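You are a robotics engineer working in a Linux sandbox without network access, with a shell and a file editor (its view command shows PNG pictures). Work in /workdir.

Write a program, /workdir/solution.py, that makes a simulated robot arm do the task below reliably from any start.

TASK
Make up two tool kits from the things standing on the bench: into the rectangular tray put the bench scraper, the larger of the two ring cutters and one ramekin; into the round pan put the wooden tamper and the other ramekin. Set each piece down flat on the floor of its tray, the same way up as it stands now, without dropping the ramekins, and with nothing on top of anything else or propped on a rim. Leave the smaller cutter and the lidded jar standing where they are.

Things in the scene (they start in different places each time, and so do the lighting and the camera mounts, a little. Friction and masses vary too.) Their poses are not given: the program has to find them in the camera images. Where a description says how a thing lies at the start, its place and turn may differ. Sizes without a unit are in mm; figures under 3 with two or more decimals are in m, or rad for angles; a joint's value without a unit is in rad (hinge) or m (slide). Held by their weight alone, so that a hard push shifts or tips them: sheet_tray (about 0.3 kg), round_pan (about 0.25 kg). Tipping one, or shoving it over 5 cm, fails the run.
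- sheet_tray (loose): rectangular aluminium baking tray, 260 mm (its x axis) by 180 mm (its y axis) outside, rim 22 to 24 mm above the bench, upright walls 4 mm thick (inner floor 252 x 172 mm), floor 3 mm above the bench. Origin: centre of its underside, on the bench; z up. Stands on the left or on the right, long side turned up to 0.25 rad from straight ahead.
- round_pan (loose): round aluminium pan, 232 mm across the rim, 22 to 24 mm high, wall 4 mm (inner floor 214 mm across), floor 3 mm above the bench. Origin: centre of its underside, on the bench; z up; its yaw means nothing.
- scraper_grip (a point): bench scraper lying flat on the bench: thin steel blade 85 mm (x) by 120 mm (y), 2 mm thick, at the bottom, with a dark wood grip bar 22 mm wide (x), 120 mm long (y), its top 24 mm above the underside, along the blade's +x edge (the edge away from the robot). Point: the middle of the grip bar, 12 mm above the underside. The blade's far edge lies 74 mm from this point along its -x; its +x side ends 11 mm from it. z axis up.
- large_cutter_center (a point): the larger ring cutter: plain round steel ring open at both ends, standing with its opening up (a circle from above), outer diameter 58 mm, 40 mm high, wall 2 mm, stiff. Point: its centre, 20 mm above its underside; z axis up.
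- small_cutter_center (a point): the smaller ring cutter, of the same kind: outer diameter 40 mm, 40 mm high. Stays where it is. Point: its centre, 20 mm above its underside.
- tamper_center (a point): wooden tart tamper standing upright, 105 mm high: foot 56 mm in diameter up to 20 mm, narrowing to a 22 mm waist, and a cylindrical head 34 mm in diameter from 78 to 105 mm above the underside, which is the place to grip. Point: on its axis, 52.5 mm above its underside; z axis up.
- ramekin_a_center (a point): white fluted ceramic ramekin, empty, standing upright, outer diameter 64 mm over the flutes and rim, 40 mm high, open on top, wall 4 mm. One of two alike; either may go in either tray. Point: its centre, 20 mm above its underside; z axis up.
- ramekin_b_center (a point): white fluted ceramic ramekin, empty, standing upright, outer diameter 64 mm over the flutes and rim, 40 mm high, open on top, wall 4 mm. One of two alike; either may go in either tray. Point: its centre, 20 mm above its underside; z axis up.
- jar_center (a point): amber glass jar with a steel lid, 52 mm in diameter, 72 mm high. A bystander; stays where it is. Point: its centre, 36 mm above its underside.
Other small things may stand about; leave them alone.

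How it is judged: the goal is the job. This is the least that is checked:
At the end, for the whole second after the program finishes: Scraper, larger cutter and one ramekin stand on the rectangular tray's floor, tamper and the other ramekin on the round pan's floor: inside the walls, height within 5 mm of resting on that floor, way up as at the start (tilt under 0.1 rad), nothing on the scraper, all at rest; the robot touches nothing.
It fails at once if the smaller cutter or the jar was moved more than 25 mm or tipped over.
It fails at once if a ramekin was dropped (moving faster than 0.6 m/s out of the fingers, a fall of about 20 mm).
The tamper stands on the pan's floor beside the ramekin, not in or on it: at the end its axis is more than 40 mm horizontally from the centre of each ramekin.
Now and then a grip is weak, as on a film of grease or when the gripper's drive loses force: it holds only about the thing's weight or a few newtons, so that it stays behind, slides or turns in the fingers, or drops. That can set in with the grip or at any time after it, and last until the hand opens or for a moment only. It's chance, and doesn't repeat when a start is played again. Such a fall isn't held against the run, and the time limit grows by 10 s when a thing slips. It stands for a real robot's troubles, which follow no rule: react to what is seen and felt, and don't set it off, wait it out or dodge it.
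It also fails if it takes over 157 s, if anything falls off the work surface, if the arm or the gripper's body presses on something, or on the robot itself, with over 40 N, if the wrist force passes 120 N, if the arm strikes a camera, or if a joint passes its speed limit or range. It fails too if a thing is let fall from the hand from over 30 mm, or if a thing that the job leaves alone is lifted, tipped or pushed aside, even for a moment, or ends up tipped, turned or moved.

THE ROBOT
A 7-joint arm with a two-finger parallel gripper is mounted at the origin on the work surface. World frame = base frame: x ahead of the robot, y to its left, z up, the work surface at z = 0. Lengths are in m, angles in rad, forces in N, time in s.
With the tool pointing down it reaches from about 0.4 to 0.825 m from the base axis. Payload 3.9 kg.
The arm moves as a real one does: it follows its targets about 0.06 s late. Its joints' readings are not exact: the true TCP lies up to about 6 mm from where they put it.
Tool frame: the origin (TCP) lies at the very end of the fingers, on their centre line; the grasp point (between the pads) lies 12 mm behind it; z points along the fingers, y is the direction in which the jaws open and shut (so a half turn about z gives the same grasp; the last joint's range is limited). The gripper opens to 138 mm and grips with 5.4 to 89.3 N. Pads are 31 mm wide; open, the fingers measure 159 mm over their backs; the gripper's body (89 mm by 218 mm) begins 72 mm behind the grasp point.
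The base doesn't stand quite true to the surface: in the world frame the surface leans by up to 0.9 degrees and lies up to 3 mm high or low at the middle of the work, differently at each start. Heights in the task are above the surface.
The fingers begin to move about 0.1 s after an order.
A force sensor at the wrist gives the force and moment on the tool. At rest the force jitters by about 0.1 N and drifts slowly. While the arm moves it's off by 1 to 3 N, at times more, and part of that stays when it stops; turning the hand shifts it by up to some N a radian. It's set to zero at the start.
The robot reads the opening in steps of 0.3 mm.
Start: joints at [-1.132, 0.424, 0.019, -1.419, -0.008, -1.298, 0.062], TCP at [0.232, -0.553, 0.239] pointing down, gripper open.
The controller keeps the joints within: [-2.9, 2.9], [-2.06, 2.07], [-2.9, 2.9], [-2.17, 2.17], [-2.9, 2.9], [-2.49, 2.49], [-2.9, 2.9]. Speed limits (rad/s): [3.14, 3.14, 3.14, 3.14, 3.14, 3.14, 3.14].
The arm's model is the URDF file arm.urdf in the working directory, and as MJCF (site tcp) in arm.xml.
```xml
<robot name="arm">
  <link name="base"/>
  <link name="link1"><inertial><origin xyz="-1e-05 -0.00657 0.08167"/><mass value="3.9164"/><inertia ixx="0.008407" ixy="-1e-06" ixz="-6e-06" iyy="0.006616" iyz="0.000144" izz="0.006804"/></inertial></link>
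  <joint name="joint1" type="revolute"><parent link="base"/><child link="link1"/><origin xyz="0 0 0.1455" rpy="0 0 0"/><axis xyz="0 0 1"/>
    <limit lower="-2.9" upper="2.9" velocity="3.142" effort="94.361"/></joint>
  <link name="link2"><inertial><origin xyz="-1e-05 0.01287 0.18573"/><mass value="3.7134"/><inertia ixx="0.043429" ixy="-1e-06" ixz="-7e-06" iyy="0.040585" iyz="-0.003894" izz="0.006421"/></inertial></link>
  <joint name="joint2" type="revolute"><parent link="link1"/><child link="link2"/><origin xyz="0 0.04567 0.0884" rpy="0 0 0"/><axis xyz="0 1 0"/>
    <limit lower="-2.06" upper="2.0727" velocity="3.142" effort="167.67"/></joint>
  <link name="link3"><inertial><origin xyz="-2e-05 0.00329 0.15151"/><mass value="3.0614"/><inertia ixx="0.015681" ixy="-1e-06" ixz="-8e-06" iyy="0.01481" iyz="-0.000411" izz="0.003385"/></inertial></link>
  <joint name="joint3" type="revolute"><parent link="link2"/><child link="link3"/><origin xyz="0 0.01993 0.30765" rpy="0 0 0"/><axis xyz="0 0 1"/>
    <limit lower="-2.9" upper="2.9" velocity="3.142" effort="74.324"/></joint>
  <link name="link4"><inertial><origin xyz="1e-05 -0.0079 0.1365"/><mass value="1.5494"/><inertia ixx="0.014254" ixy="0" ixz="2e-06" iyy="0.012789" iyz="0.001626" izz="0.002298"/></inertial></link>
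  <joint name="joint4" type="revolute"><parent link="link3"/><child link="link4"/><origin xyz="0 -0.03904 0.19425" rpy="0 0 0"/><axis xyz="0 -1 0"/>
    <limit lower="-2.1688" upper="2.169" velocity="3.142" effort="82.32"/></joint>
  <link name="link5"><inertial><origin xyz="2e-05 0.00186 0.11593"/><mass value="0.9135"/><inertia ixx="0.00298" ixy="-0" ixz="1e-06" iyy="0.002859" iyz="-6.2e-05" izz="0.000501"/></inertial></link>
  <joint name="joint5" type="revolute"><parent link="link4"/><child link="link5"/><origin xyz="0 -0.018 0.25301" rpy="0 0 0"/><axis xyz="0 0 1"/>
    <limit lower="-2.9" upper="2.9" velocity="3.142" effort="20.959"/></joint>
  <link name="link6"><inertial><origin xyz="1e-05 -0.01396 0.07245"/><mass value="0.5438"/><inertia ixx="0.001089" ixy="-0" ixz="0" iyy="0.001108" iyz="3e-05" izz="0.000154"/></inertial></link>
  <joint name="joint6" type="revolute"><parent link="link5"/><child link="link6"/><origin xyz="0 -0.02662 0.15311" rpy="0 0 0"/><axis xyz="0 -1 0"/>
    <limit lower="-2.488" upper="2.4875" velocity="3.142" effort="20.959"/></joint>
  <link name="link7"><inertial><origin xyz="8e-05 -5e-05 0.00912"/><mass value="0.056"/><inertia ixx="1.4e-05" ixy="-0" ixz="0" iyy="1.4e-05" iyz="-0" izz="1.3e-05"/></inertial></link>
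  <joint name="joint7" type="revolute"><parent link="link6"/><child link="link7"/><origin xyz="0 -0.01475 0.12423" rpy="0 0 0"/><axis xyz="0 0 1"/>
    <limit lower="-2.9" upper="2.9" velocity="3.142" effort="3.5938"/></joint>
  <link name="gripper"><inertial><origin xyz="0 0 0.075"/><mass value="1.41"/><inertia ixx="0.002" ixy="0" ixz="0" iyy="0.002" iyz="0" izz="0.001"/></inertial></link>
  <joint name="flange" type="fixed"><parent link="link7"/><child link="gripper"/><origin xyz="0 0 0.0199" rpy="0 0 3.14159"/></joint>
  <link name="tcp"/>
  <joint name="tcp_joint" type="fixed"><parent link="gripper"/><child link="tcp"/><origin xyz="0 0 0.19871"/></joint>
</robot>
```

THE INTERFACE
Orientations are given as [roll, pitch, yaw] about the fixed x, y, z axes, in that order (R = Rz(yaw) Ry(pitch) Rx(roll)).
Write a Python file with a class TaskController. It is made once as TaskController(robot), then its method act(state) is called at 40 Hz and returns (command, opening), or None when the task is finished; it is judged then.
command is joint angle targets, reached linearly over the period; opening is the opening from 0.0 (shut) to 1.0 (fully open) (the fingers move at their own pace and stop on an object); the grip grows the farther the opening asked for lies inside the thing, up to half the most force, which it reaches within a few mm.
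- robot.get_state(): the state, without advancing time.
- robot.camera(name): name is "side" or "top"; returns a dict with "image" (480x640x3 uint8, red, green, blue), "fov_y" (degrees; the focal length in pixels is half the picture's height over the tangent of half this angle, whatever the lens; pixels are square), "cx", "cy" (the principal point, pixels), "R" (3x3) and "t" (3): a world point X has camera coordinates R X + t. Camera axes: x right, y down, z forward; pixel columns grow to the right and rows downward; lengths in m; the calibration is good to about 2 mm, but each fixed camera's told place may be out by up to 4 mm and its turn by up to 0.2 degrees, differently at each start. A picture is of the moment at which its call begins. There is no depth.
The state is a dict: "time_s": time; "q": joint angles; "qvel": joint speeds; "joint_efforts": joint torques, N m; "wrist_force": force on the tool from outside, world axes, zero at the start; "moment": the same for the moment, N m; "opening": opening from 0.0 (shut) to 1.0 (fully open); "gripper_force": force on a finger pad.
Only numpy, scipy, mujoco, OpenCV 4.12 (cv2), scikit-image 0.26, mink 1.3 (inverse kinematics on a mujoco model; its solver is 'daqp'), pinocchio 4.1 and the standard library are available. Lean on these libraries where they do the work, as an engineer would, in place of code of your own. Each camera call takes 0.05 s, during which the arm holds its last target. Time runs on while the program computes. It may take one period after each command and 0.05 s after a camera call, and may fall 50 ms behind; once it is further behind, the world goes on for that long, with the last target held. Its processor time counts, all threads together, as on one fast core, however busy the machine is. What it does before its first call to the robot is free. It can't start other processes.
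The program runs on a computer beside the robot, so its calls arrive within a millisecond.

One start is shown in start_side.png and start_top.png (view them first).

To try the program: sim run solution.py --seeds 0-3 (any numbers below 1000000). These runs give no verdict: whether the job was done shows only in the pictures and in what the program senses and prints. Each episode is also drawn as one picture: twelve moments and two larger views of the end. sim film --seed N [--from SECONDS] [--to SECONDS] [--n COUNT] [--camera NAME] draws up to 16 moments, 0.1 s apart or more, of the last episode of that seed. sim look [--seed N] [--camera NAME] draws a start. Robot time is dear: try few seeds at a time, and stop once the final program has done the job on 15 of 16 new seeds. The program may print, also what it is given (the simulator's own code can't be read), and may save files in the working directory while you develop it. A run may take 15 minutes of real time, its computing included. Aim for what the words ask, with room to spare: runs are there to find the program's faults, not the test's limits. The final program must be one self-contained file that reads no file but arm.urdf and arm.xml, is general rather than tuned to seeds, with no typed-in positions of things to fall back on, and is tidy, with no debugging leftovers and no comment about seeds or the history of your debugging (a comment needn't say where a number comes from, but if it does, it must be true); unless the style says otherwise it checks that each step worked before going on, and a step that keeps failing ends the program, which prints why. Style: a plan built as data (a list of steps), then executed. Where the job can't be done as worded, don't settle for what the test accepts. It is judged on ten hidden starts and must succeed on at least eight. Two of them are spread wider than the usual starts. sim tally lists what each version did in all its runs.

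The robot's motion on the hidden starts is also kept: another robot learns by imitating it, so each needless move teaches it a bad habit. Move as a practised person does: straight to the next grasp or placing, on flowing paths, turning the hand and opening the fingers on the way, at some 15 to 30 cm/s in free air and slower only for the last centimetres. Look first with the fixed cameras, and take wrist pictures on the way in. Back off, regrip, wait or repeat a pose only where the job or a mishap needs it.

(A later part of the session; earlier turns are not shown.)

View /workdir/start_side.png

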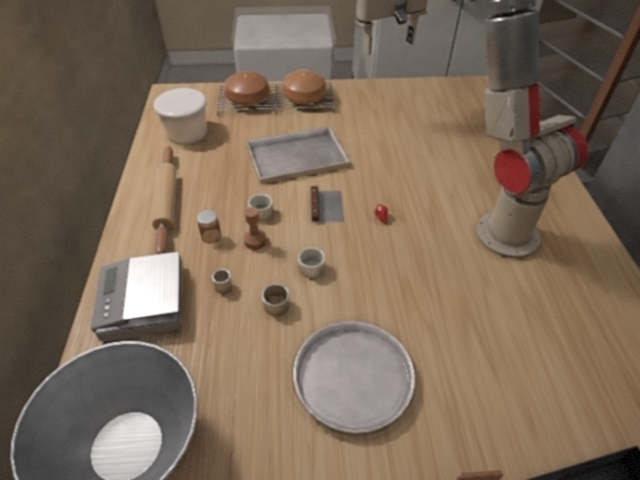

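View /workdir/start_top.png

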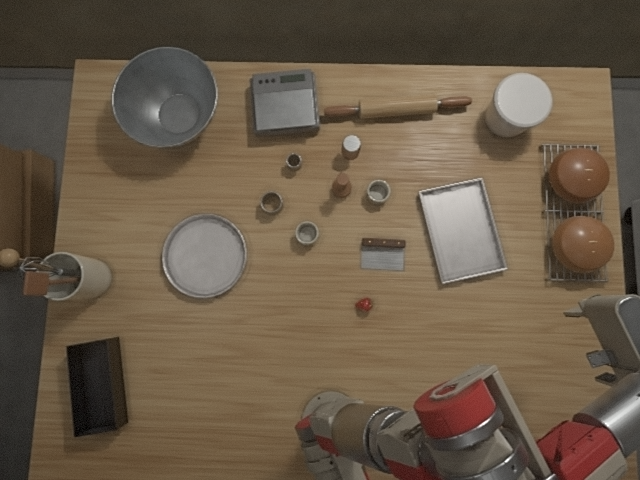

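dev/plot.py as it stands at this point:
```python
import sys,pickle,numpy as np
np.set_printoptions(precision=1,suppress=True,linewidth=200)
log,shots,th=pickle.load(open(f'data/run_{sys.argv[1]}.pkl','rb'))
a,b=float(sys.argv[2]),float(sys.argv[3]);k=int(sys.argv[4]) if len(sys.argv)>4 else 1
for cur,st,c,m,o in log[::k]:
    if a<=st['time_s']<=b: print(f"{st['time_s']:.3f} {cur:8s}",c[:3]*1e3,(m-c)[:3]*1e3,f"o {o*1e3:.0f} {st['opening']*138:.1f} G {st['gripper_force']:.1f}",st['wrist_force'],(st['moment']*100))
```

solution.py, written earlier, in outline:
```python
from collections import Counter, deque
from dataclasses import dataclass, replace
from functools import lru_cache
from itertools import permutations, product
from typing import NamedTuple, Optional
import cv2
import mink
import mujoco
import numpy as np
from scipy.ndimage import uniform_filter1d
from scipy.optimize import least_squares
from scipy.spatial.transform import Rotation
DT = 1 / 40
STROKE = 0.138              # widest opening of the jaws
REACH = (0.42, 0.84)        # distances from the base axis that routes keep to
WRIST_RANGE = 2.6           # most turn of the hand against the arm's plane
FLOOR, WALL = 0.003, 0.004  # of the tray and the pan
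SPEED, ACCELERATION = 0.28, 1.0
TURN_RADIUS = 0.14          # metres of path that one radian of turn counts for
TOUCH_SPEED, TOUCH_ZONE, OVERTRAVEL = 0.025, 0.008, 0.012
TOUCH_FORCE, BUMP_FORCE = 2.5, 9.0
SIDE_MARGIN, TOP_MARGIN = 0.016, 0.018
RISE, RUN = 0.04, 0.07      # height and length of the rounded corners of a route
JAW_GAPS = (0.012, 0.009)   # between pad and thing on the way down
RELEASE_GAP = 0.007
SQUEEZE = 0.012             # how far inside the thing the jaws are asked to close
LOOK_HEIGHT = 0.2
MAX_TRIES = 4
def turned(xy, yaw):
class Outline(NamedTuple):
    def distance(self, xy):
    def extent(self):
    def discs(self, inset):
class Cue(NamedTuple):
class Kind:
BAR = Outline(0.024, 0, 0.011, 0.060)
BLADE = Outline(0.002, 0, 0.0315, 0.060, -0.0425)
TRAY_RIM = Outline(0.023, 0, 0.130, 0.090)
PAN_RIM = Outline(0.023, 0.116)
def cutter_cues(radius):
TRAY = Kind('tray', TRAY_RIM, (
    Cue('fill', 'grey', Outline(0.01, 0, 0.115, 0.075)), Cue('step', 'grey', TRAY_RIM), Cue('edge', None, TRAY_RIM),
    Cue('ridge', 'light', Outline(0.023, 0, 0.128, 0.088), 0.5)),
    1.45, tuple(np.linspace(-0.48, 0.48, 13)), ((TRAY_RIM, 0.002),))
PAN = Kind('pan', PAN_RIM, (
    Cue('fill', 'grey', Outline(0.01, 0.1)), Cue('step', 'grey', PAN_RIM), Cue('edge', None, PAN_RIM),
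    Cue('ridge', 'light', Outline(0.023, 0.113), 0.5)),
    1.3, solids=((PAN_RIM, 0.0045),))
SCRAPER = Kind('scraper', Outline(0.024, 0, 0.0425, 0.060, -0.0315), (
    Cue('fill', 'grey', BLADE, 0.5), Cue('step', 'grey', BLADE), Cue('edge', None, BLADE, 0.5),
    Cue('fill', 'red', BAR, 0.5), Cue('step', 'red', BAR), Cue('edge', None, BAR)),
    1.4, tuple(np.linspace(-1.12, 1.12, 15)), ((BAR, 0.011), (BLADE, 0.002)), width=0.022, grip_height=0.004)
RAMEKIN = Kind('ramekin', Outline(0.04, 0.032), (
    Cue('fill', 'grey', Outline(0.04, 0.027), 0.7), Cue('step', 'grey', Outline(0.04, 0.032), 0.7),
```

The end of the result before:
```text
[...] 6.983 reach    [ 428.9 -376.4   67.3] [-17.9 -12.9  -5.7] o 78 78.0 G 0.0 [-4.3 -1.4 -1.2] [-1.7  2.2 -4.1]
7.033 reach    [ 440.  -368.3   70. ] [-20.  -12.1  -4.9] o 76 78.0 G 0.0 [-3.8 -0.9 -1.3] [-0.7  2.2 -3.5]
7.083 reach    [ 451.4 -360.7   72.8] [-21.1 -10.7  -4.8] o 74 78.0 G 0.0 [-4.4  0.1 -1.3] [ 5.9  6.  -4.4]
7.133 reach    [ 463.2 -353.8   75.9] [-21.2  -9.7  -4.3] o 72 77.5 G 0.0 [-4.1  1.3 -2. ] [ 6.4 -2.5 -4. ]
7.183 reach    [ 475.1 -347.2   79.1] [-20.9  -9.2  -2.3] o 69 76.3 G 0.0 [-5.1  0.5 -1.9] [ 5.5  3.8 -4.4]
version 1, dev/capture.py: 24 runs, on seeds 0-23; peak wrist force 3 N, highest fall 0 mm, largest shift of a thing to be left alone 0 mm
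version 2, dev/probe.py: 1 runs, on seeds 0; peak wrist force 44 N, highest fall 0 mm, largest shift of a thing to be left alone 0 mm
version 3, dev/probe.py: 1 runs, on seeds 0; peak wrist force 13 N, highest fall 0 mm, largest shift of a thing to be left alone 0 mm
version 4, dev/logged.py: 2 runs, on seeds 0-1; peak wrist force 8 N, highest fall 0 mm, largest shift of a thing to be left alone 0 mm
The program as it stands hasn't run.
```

```bash
cd /workdir; python -c "import matplotlib; print(matplotlib.__version__)"; cat > dev/servo.py <<'E'
import sys,pickle,numpy as np,cv2; sys.path.insert(0,'.')
import solution as S
log,shots,th=pickle.load(open(f'data/run_{sys.argv[1]}.pkl','rb'))
arm=S.Arm(); arm.start_at(log[0][1]['q'])
qc=np.array([arm.follow(l[2]) for l in log]); q=np.array([l[1]['q'] for l in log]); t=np.array([l[1]['time_s'] for l in log])
n=slice(1,520); qc,q,t=qc[n],q[n],t[n]
im=np.full((1400,1800,3),255,np.uint8)
for j in range(7):
    best=min((np.std(np.interp(t-d,t+.025,qc[:,j])-q[:,j]),d) for d in np.arange(0,.12,.005)); print(j,best)
    ref=np.interp(t-.05,t+.025,qc[:,j]); e=ref-q[:,j]; v=np.gradient(ref,t)
    y0=100+200*j; X=(t-t[0])*135
    cv2.line(im,(0,y0),(1800,y0),(0,0,0))
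    for sig,k,c in((e,6000,(0,0,255)),(v,120,(255,0,0))): cv2.polylines(im,[np.c_[X,y0-sig*k].astype(np.int32)],False,c,1,cv2.LINE_AA)
cv2.imwrite('pics/o.png',im)
E
python dev/servo.py 0b640e
```

View /workdir/pics/o.png

```text
0 (np.float64(0.005171169591458194), np.float64(0.05))
1 (np.float64(0.0037367444364744223), np.float64(0.07))
2 (np.float64(0.0029668615615538506), np.float64(0.0))
3 (np.float64(0.003839332451985691), np.float64(0.065))
4 (np.float64(0.0017600716248863436), np.float64(0.115))
5 (np.float64(0.003490245021856301), np.float64(0.055))
6 (np.float64(0.0025724984591028867), np.float64(0.05))
Traceback (most recent call last):
  File "<string>", line 1, in <module>
    import matplotlib; print(matplotlib.__version__)
    ^^^^^^^^^^^^^^^^^
ModuleNotFoundError: No module named 'matplotlib'
```

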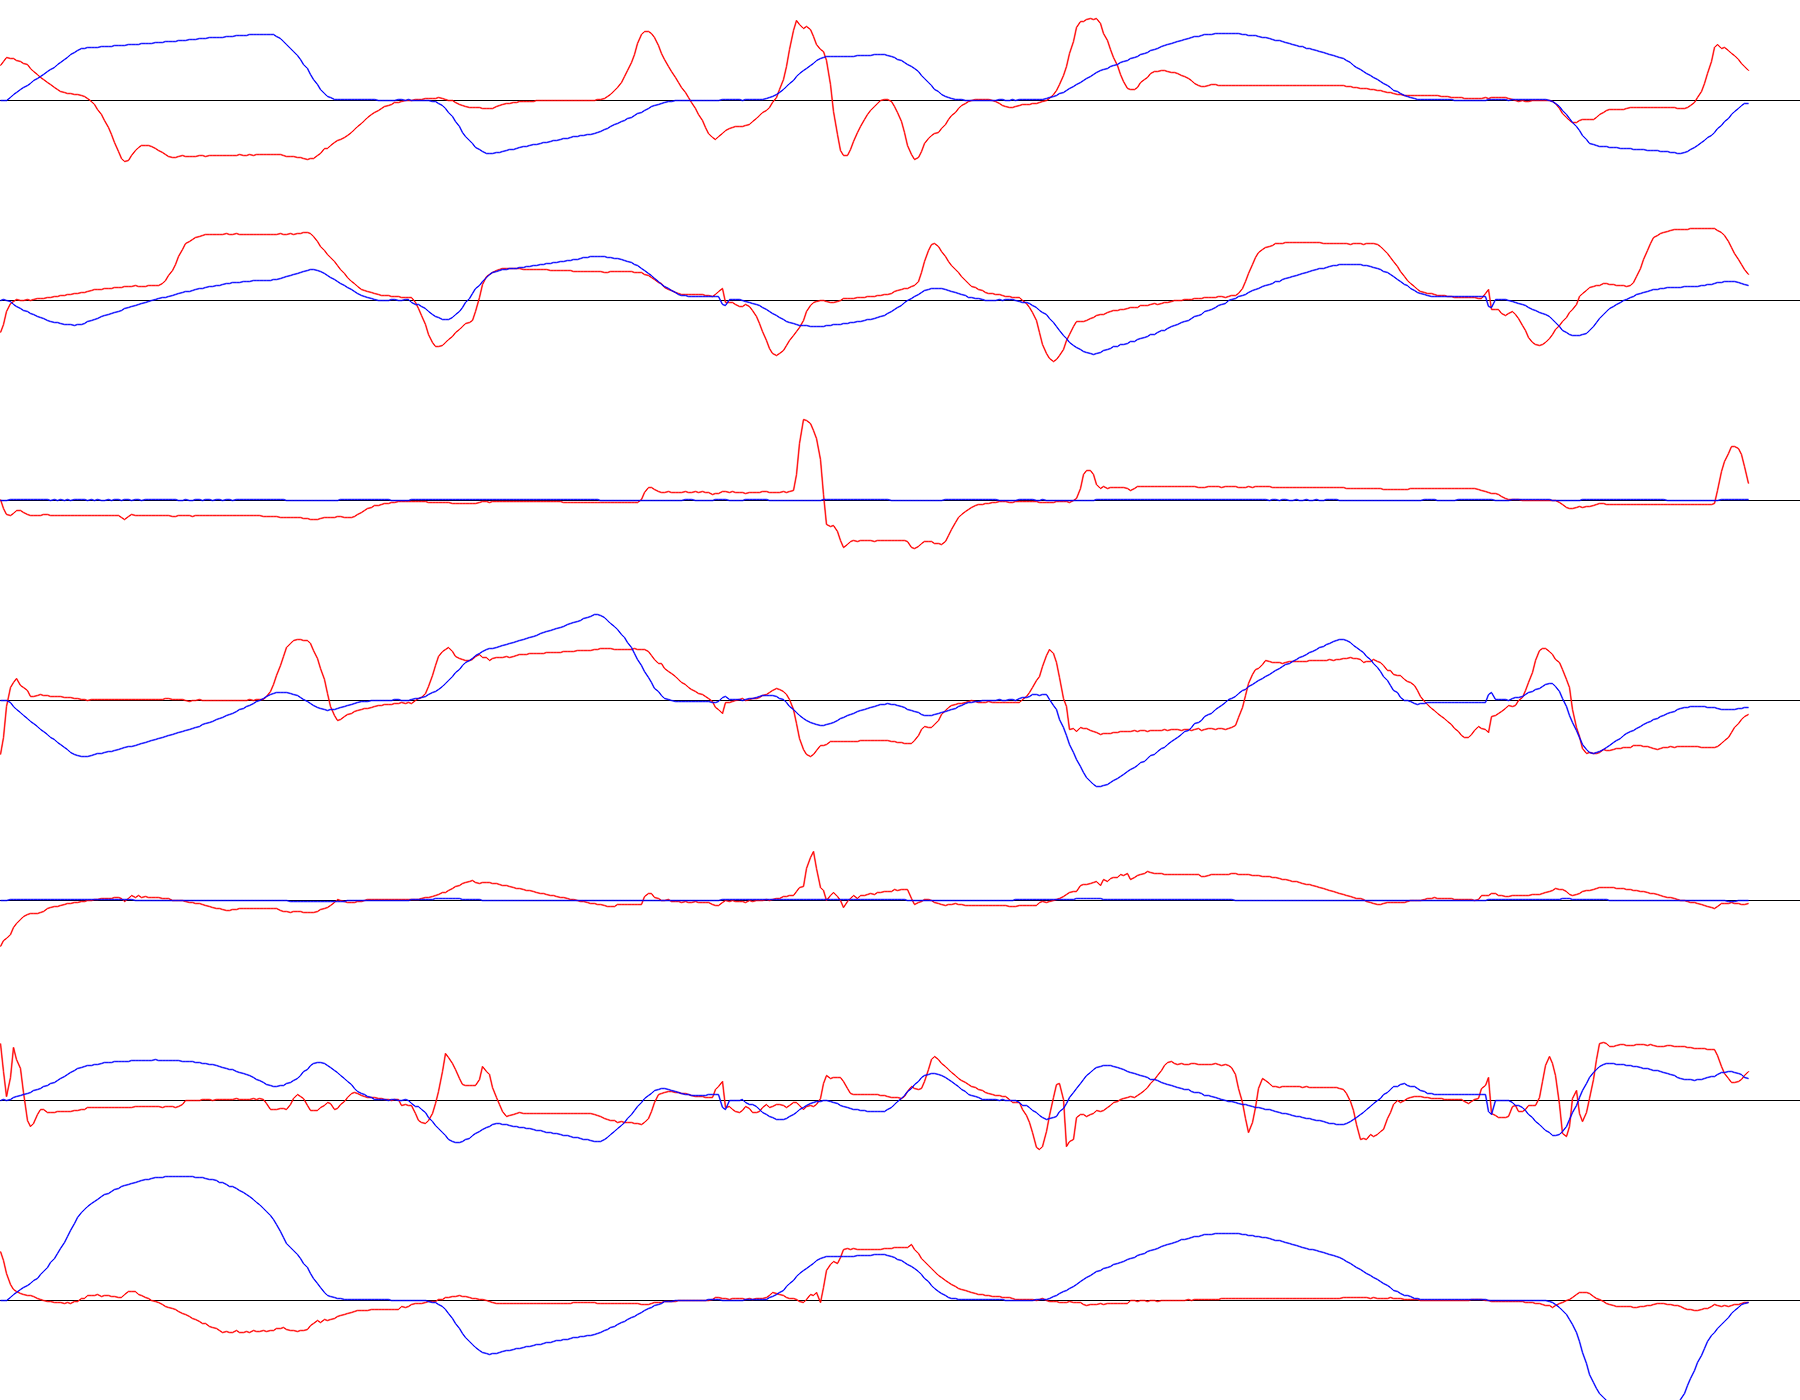

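```bash
cd /workdir; cat > dev/t4.py <<'E'
import sys,pickle,numpy as np,cv2; sys.path.insert(0,'.')
import solution as S
rows=[]
for tag in sys.argv[1:]:
    log,shots,th=pickle.load(open(f'data/run_{tag}.pkl','rb'))
    arm=S.Arm(); V=lambda i:[S.View(s[1],arm.balls(s[2]['q'])) for s in shots[i:len(shots)+i+2 if i<0 else i+2]]
    sc=S.Scene(V(0)); sc.use(V(-2)); row=[]
    for c in sc.containers.values():
        g=S.Grid.around(c.xy,.15,.0008)
        for k in range(2):
            im=np.ascontiguousarray(sc.views[k].plane(shots[-2+k][1]['image'],.03,g)[...,::-1])
            if k==0:
              for n,xy,yaw in th:
                kind=next(k for k in S.INVENTORY if k.name==n)
                for d in S.Thing(kind,xy,yaw).discs():
                    cv2.circle(im,(int((d[1]-g.y)/g.cell),int((d[0]-g.x)/g.cell)),1,(0,255,0))
            row.append(im[::-1,::-1])
    rows.append(np.hstack(row))
cv2.imwrite('pics/o.png',np.vstack(rows))
E
python dev/t4.py 0b640e 0d0b3c
```

View /workdir/pics/o.png

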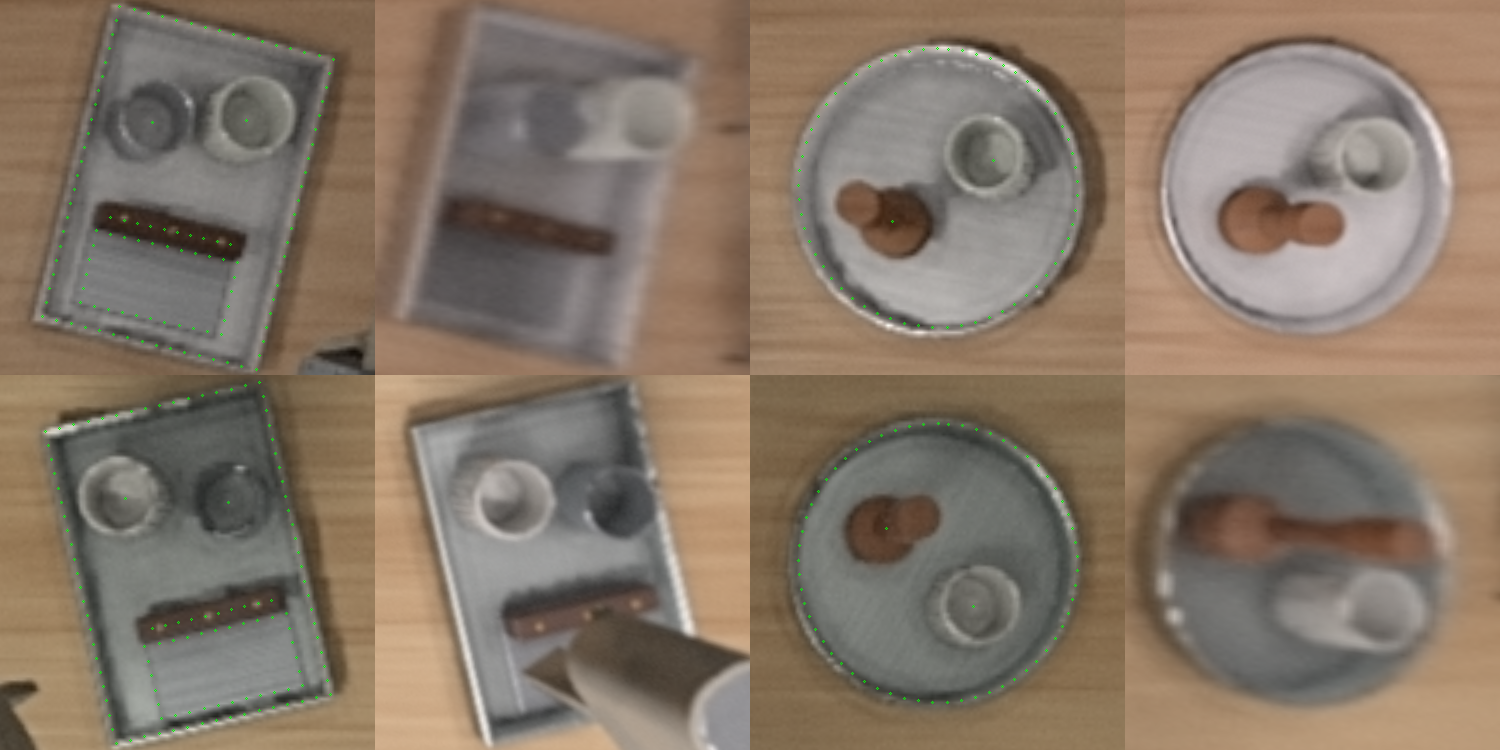

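```bash
cd /workdir; python dev/plot.py 0d0b3c 22.6 26.4 3; cat > dev/t5.py <<'E'
import sys,pickle,numpy as np,cv2; sys.path.insert(0,'.')
import solution as S
log,shots,th=pickle.load(open(f'data/run_0d0b3c.pkl','rb'))
arm=S.Arm(); V=lambda i:[S.View(s[1],arm.balls(s[2]['q'])) for s in shots[i:i+2]]
sc=S.Scene(V(0)); p=sc.pieces[0]; print(p.xy,p.yaw,sc.containers[S.TRAY].xy,sc.containers[S.TRAY].yaw,S.slot(S.SCRAPER,sc.containers[S.TRAY],1).xy,sc.mount_errors)
sc.use(V(2)); sc.relocate(p,.03);print(p.xy,p.yaw,th[2])
print([l[2] for l in log if l[0]=='grip'][::10])
E
python dev/t5.py
```

```text
22.642 reach    [549.7  23.7  15.5] [5.8 3.1 6.9] o 46 46.1 G 0.0 [ 0.9 -0.7 -1.6] [ 10.8 -19.3  -0.5]
22.717 reach    [549.7  23.7  13.1] [1.1 7.3 4. ] o 46 46.1 G 0.0 [-0.6  2.3 -2. ] [32.3  1.  -0.1]
22.792 reach    [549.7  23.7  11.2] [0.2 4.2 2.7] o 46 46.1 G 0.0 [-0.4 -0.1 -1.8] [ 2.5 -1.9 -2. ]
22.867 reach    [549.7  23.7   9.3] [0.9 1.6 2.6] o 46 46.1 G 0.0 [ 0.4 -0.3 -1.3] [ 1.1 -6.5 -1.1]
22.942 reach    [549.7  23.7   7.5] [ 0.7 -0.5  2.3] o 46 46.1 G 0.0 [ 0.1 -1.8 -1.1] [-15.6  -6.9  -0.2]
23.017 reach    [549.7  23.7   5.6] [0.3 1.  2.1] o 46 46.1 G 0.0 [-0.  -0.4 -1.5] [-3.3 -3.6 -1.6]
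23.092 reach    [549.7  23.7   3.7] [0.2 2.6 2. ] o 46 46.1 G 0.0 [-0.3  0.4 -1.9] [ 3.4 -3.3 -1.3]
23.167 grip     [549.7  23.7   6.4] [ 0.2  3.4 -2. ] o 10 46.1 G 2.8 [-0.4 -1.   4.7] [-17.1  33.7  -0.6]
23.242 grip     [549.7  23.7   6.4] [ 0.2  3.6 -2. ] o 10 46.1 G 2.2 [ 0.7 -0.9  2.8] [-15.2  -6.2   1.2]
23.317 grip     [549.7  23.7   6.4] [-1.6  3.1 -2.1] o 10 35.0 G 7.1 [-1.9  1.3  2.7] [ 9.8 37.4 -0.9]
23.392 carry    [549.7  23.7   6.9] [ 1.9  3.3 -2.3] o 10 21.9 G 47.6 [ 0.5 -0.6  0.9] [-2.   3.9 -1.9]
23.467 carry    [549.7  23.7   9.1] [ 0.8  2.7 -4.7] o 10 21.9 G 48.2 [0.9 0.2 1.4] [ 2.4  4.  -2.1]
23.542 carry    [549.5  23.9  14.1] [-1.   1.5 -9.2] o 10 21.9 G 46.7 [-0.1  0.2 -4.7] [ 7.5 -6.9 -1.7]
23.617 carry    [548.6  25.1  21.9] [ -2.4  -0.9 -12.6] o 10 21.9 G 46.7 [ 0.  -0.7 -4. ] [ 5.2 -8.2 -0.2]
23.692 carry    [545.5  29.2  31.3] [ -1.7  -6.  -14.1] o 10 21.9 G 46.7 [-0.3 -0.1 -4.5] [ 4.8 -5.4 -0.2]
23.767 carry    [539.2  37.3  40.1] [  3. -15. -12.] o 10 21.9 G 46.7 [ 0.1 -0.3 -3.7] [10.8 -4.8 -0.7]
23.842 carry    [530.   49.2  46.4] [ 11.4 -25.7  -5.5] o 10 21.9 G 46.7 [-0.  -2.9 -1.5] [-12.1  -9.1  -1.9]
23.917 carry    [518.4  64.1  50. ] [ 18.2 -28.2  -0.3] o 10 21.9 G 46.8 [ 2.4 -3.6 -1.3] [-17.7 -39.2  -2.2]
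23.992 carry    [505.7  80.6  51.3] [ 17.2 -22.9   1.5] o 10 21.9 G 46.7 [ 1.6 -0.2 -2.3] [-17.5  -7.9  -6.4]
24.067 carry    [492.8  97.2  52. ] [ 16.  -16.9   2.1] o 10 21.9 G 46.7 [-0.6 -0.3 -3.5] [-5.1 -8.1 -0.5]
24.142 carry    [480.  113.8  52.7] [ 15.5 -13.    2. ] o 10 21.9 G 46.7 [-1.8  3.7 -2.6] [38.8  2.5 -2.6]
24.217 carry    [467.1 130.4  53.5] [ 16.1 -15.6   2. ] o 10 21.9 G 46.7 [-0.9  0.2 -2.5] [ 9.7 -4.5 -1.8]
24.292 carry    [454.3 146.9  54.3] [ 16.5 -17.5   1.9] o 10 21.9 G 46.7 [ 1.3 -1.1 -2.5] [-1.8 -6.9 -1. ]
24.367 carry    [441.5 163.5  55.2] [ 17.  -18.4   2. ] o 10 21.9 G 46.7 [ 0.2 -1.  -3.7] [ 3.8 -6.2 -2.1]
24.442 carry    [428.6 180.1  56. ] [ 17.2 -18.2   2. ] o 10 21.9 G 46.7 [ 0.5 -0.6 -2.8] [ 4.2 -4.1 -2. ]
24.517 carry    [415.8 196.7  56.9] [ 17.1 -17.5   2.1] o 10 21.9 G 46.7 [ 1.6 -0.5 -4.2] [ 3.3 -7.6 -0.6]
24.592 carry    [402.9 213.3  57.6] [ 16.7 -16.5   2.2] o 10 21.9 G 46.7 [-0.9 -0.8 -3.4] [ 3.8 -6.9 -1.8]
24.667 carry    [390.1 229.9  58.3] [ 16.2 -15.2   2.3] o 10 21.9 G 46.7 [-0.2  0.4 -3.7] [ 4.4 -6.2 -1.4]
24.742 carry    [377.6 246.1  58.6] [ 15.  -13.2   2.7] o 10 21.9 G 46.7 [ 1.1  0.7 -4.5] [ 3.5 -6.3 -1.4]
24.817 carry    [366.3 260.6  57.2] [ 13.5 -11.    4.5] o 10 21.9 G 46.7 [-0.2  0.7 -3.4] [ 9.8 -2.9 -1.1]
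24.892 carry    [356.7 273.   53.6] [11.7 -8.7  7.1] o 10 21.9 G 46.7 [-0.3  0.8 -4.2] [14.   0.3 -1.2]
24.967 carry    [349.1 282.9  47.4] [10.  -5.7 11.9] o 10 21.9 G 46.7 [ 0.2 -0.8 -2.3] [ 6.7 -2.5 -1.3]
25.042 carry    [344.  289.5  39.4] [ 7.3 -1.7 14.7] o 10 21.9 G 46.7 [-0.9  1.  -2.6] [17.2  4.2 -1.9]
25.117 carry    [341.3 292.9  31. ] [ 4.7  1.7 15.1] o 10 21.9 G 46.7 [ 0.   0.5 -1.4] [15.1  2.2 -0.9]
25.192 carry    [340.5 294.   24. ] [ 2.6  3.4 12.1] o 10 21.9 G 46.7 [ 0.1  0.3 -3.2] [11.5  0.1 -1.1]
25.267 carry    [340.3 294.3  19.1] [1.1 2.4 8.3] o 10 21.9 G 46.7 [-0.  -0.1 -3.5] [ 6.7 -2.9 -1.5]
25.342 carry    [340.2 294.3  16.3] [0.6 1.2 5. ] o 10 21.9 G 46.7 [-0.2 -0.5 -3.9] [ 1.  -6.5 -1.4]
25.417 carry    [340.2 294.3  14.3] [0.2 1.  3.2] o 10 21.9 G 46.7 [-0.5  0.  -3.1] [ 6.3 -4.2 -1.1]
25.492 carry    [340.2 294.3  12.4] [0.3 0.8 2.7] o 10 21.9 G 46.7 [ 0.1 -0.5 -3.4] [ 3.8 -8.5 -1.3]
25.567 carry    [340.2 294.3  10.5] [0.1 0.7 2.4] o 10 21.9 G 46.7 [-0.1  0.  -3.1] [ 6.5 -5.  -1.8]
25.642 carry    [340.2 294.3   8.6] [0.2 0.3 2.2] o 10 21.9 G 46.7 [ 0.1 -0.6 -3.1] [ 4.  -8.3 -1.4]
25.717 release  [340.2 294.3  10.3] [ 0.3  0.3 -0. ] o 36 21.9 G 45.7 [ 0.4 -0.3  6.7] [38.6 22.9 -1.1]
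25.792 release  [340.2 294.3  10.3] [ 0.8  0.3 -0.1] o 36 23.9 G 6.2 [ 0.4 -0.3  7.9] [  3.8 -12.6  -1.2]
25.867 reach    [340.2 294.3  11.4] [ 1.9  0.3 -1.1] o 36 33.2 G 1.3 [1.1 0.2 2.3] [  0.7 -14.1  -1. ]
25.942 reach    [340.2 294.3  14.3] [ 1.5 -0.2 -4.1] o 36 35.5 G 2.0 [1.8 1.  2.6] [ 13.8 -24.3  -0.8]
26.017 reach    [340.2 294.3  20.4] [-1.8 -2.6 -9.6] o 36 35.8 G 0.0 [-0.5 -0.2 -3. ] [ 3.7 -1.5 -1. ]
26.092 reach    [340.2 294.3  29.3] [ -5.   -5.8 -13.4] o 36 36.0 G 0.0 [ 1.1 -0.5 -2.8] [ 1.8 -5.6 -1.1]
26.167 reach    [340.9 293.6  40.9] [ -6.4  -5.7 -15.9] o 36 36.0 G 0.0 [-0.2 -0.5 -2.6] [-1.4  0.8 -1.5]
26.242 reach    [345.1 289.3  53.8] [ -8.6   0.1 -16.7] o 36 36.0 G 0.0 [-0.1  0.3 -2.5] [11.8  1.4 -1.8]
26.317 reach    [354.2 280.2  63.8] [-12.4   7.  -13.5] o 36 36.0 G 0.0 [-0.4  1.9 -0.9] [16.1  6.6  0.1]
26.392 reach    [367.2 267.1  70. ] [-16.5  11.8  -9.2] o 36 36.0 G 0.0 [-1.9  0.6 -1.3] [13.4  4.8 -1.9]
[0.56227827 0.02642467] 0.1976577448844909 [0.37339803 0.30181215] 0.22351767987012863 [0.34024382 0.29427567] [[ 8.37258908e-04 -5.75553967e-04  2.31282785e-05  3.62149335e-04
   5.08889019e-04  2.07644505e-04]
 [-8.35710103e-04  5.75732286e-04 -3.36570750e-04 -3.89683595e-04
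  -5.55422418e-04  2.39084271e-04]]
[0.54999148 0.02380456] 0.2038379462063312 ('scraper', array([0.33209394, 0.28273494]), np.float64(0.22971629545092584))
[array([ 0.5424547 , -0.12038208,  0.01609787, -1.96349541]), array([ 0.64280907, -0.22611753,  0.07649702, -2.0943951 ]), array([ 0.56227827,  0.02642467,  0.00624505, -1.37313858]), array([ 0.64187298,  0.02572585,  0.01860799, -1.30899694]), array([ 0.54970186,  0.02369795,  0.00636386, -1.36791076]), array([ 0.68825455, -0.05670741,  0.0189515 , -1.30899694])]
```

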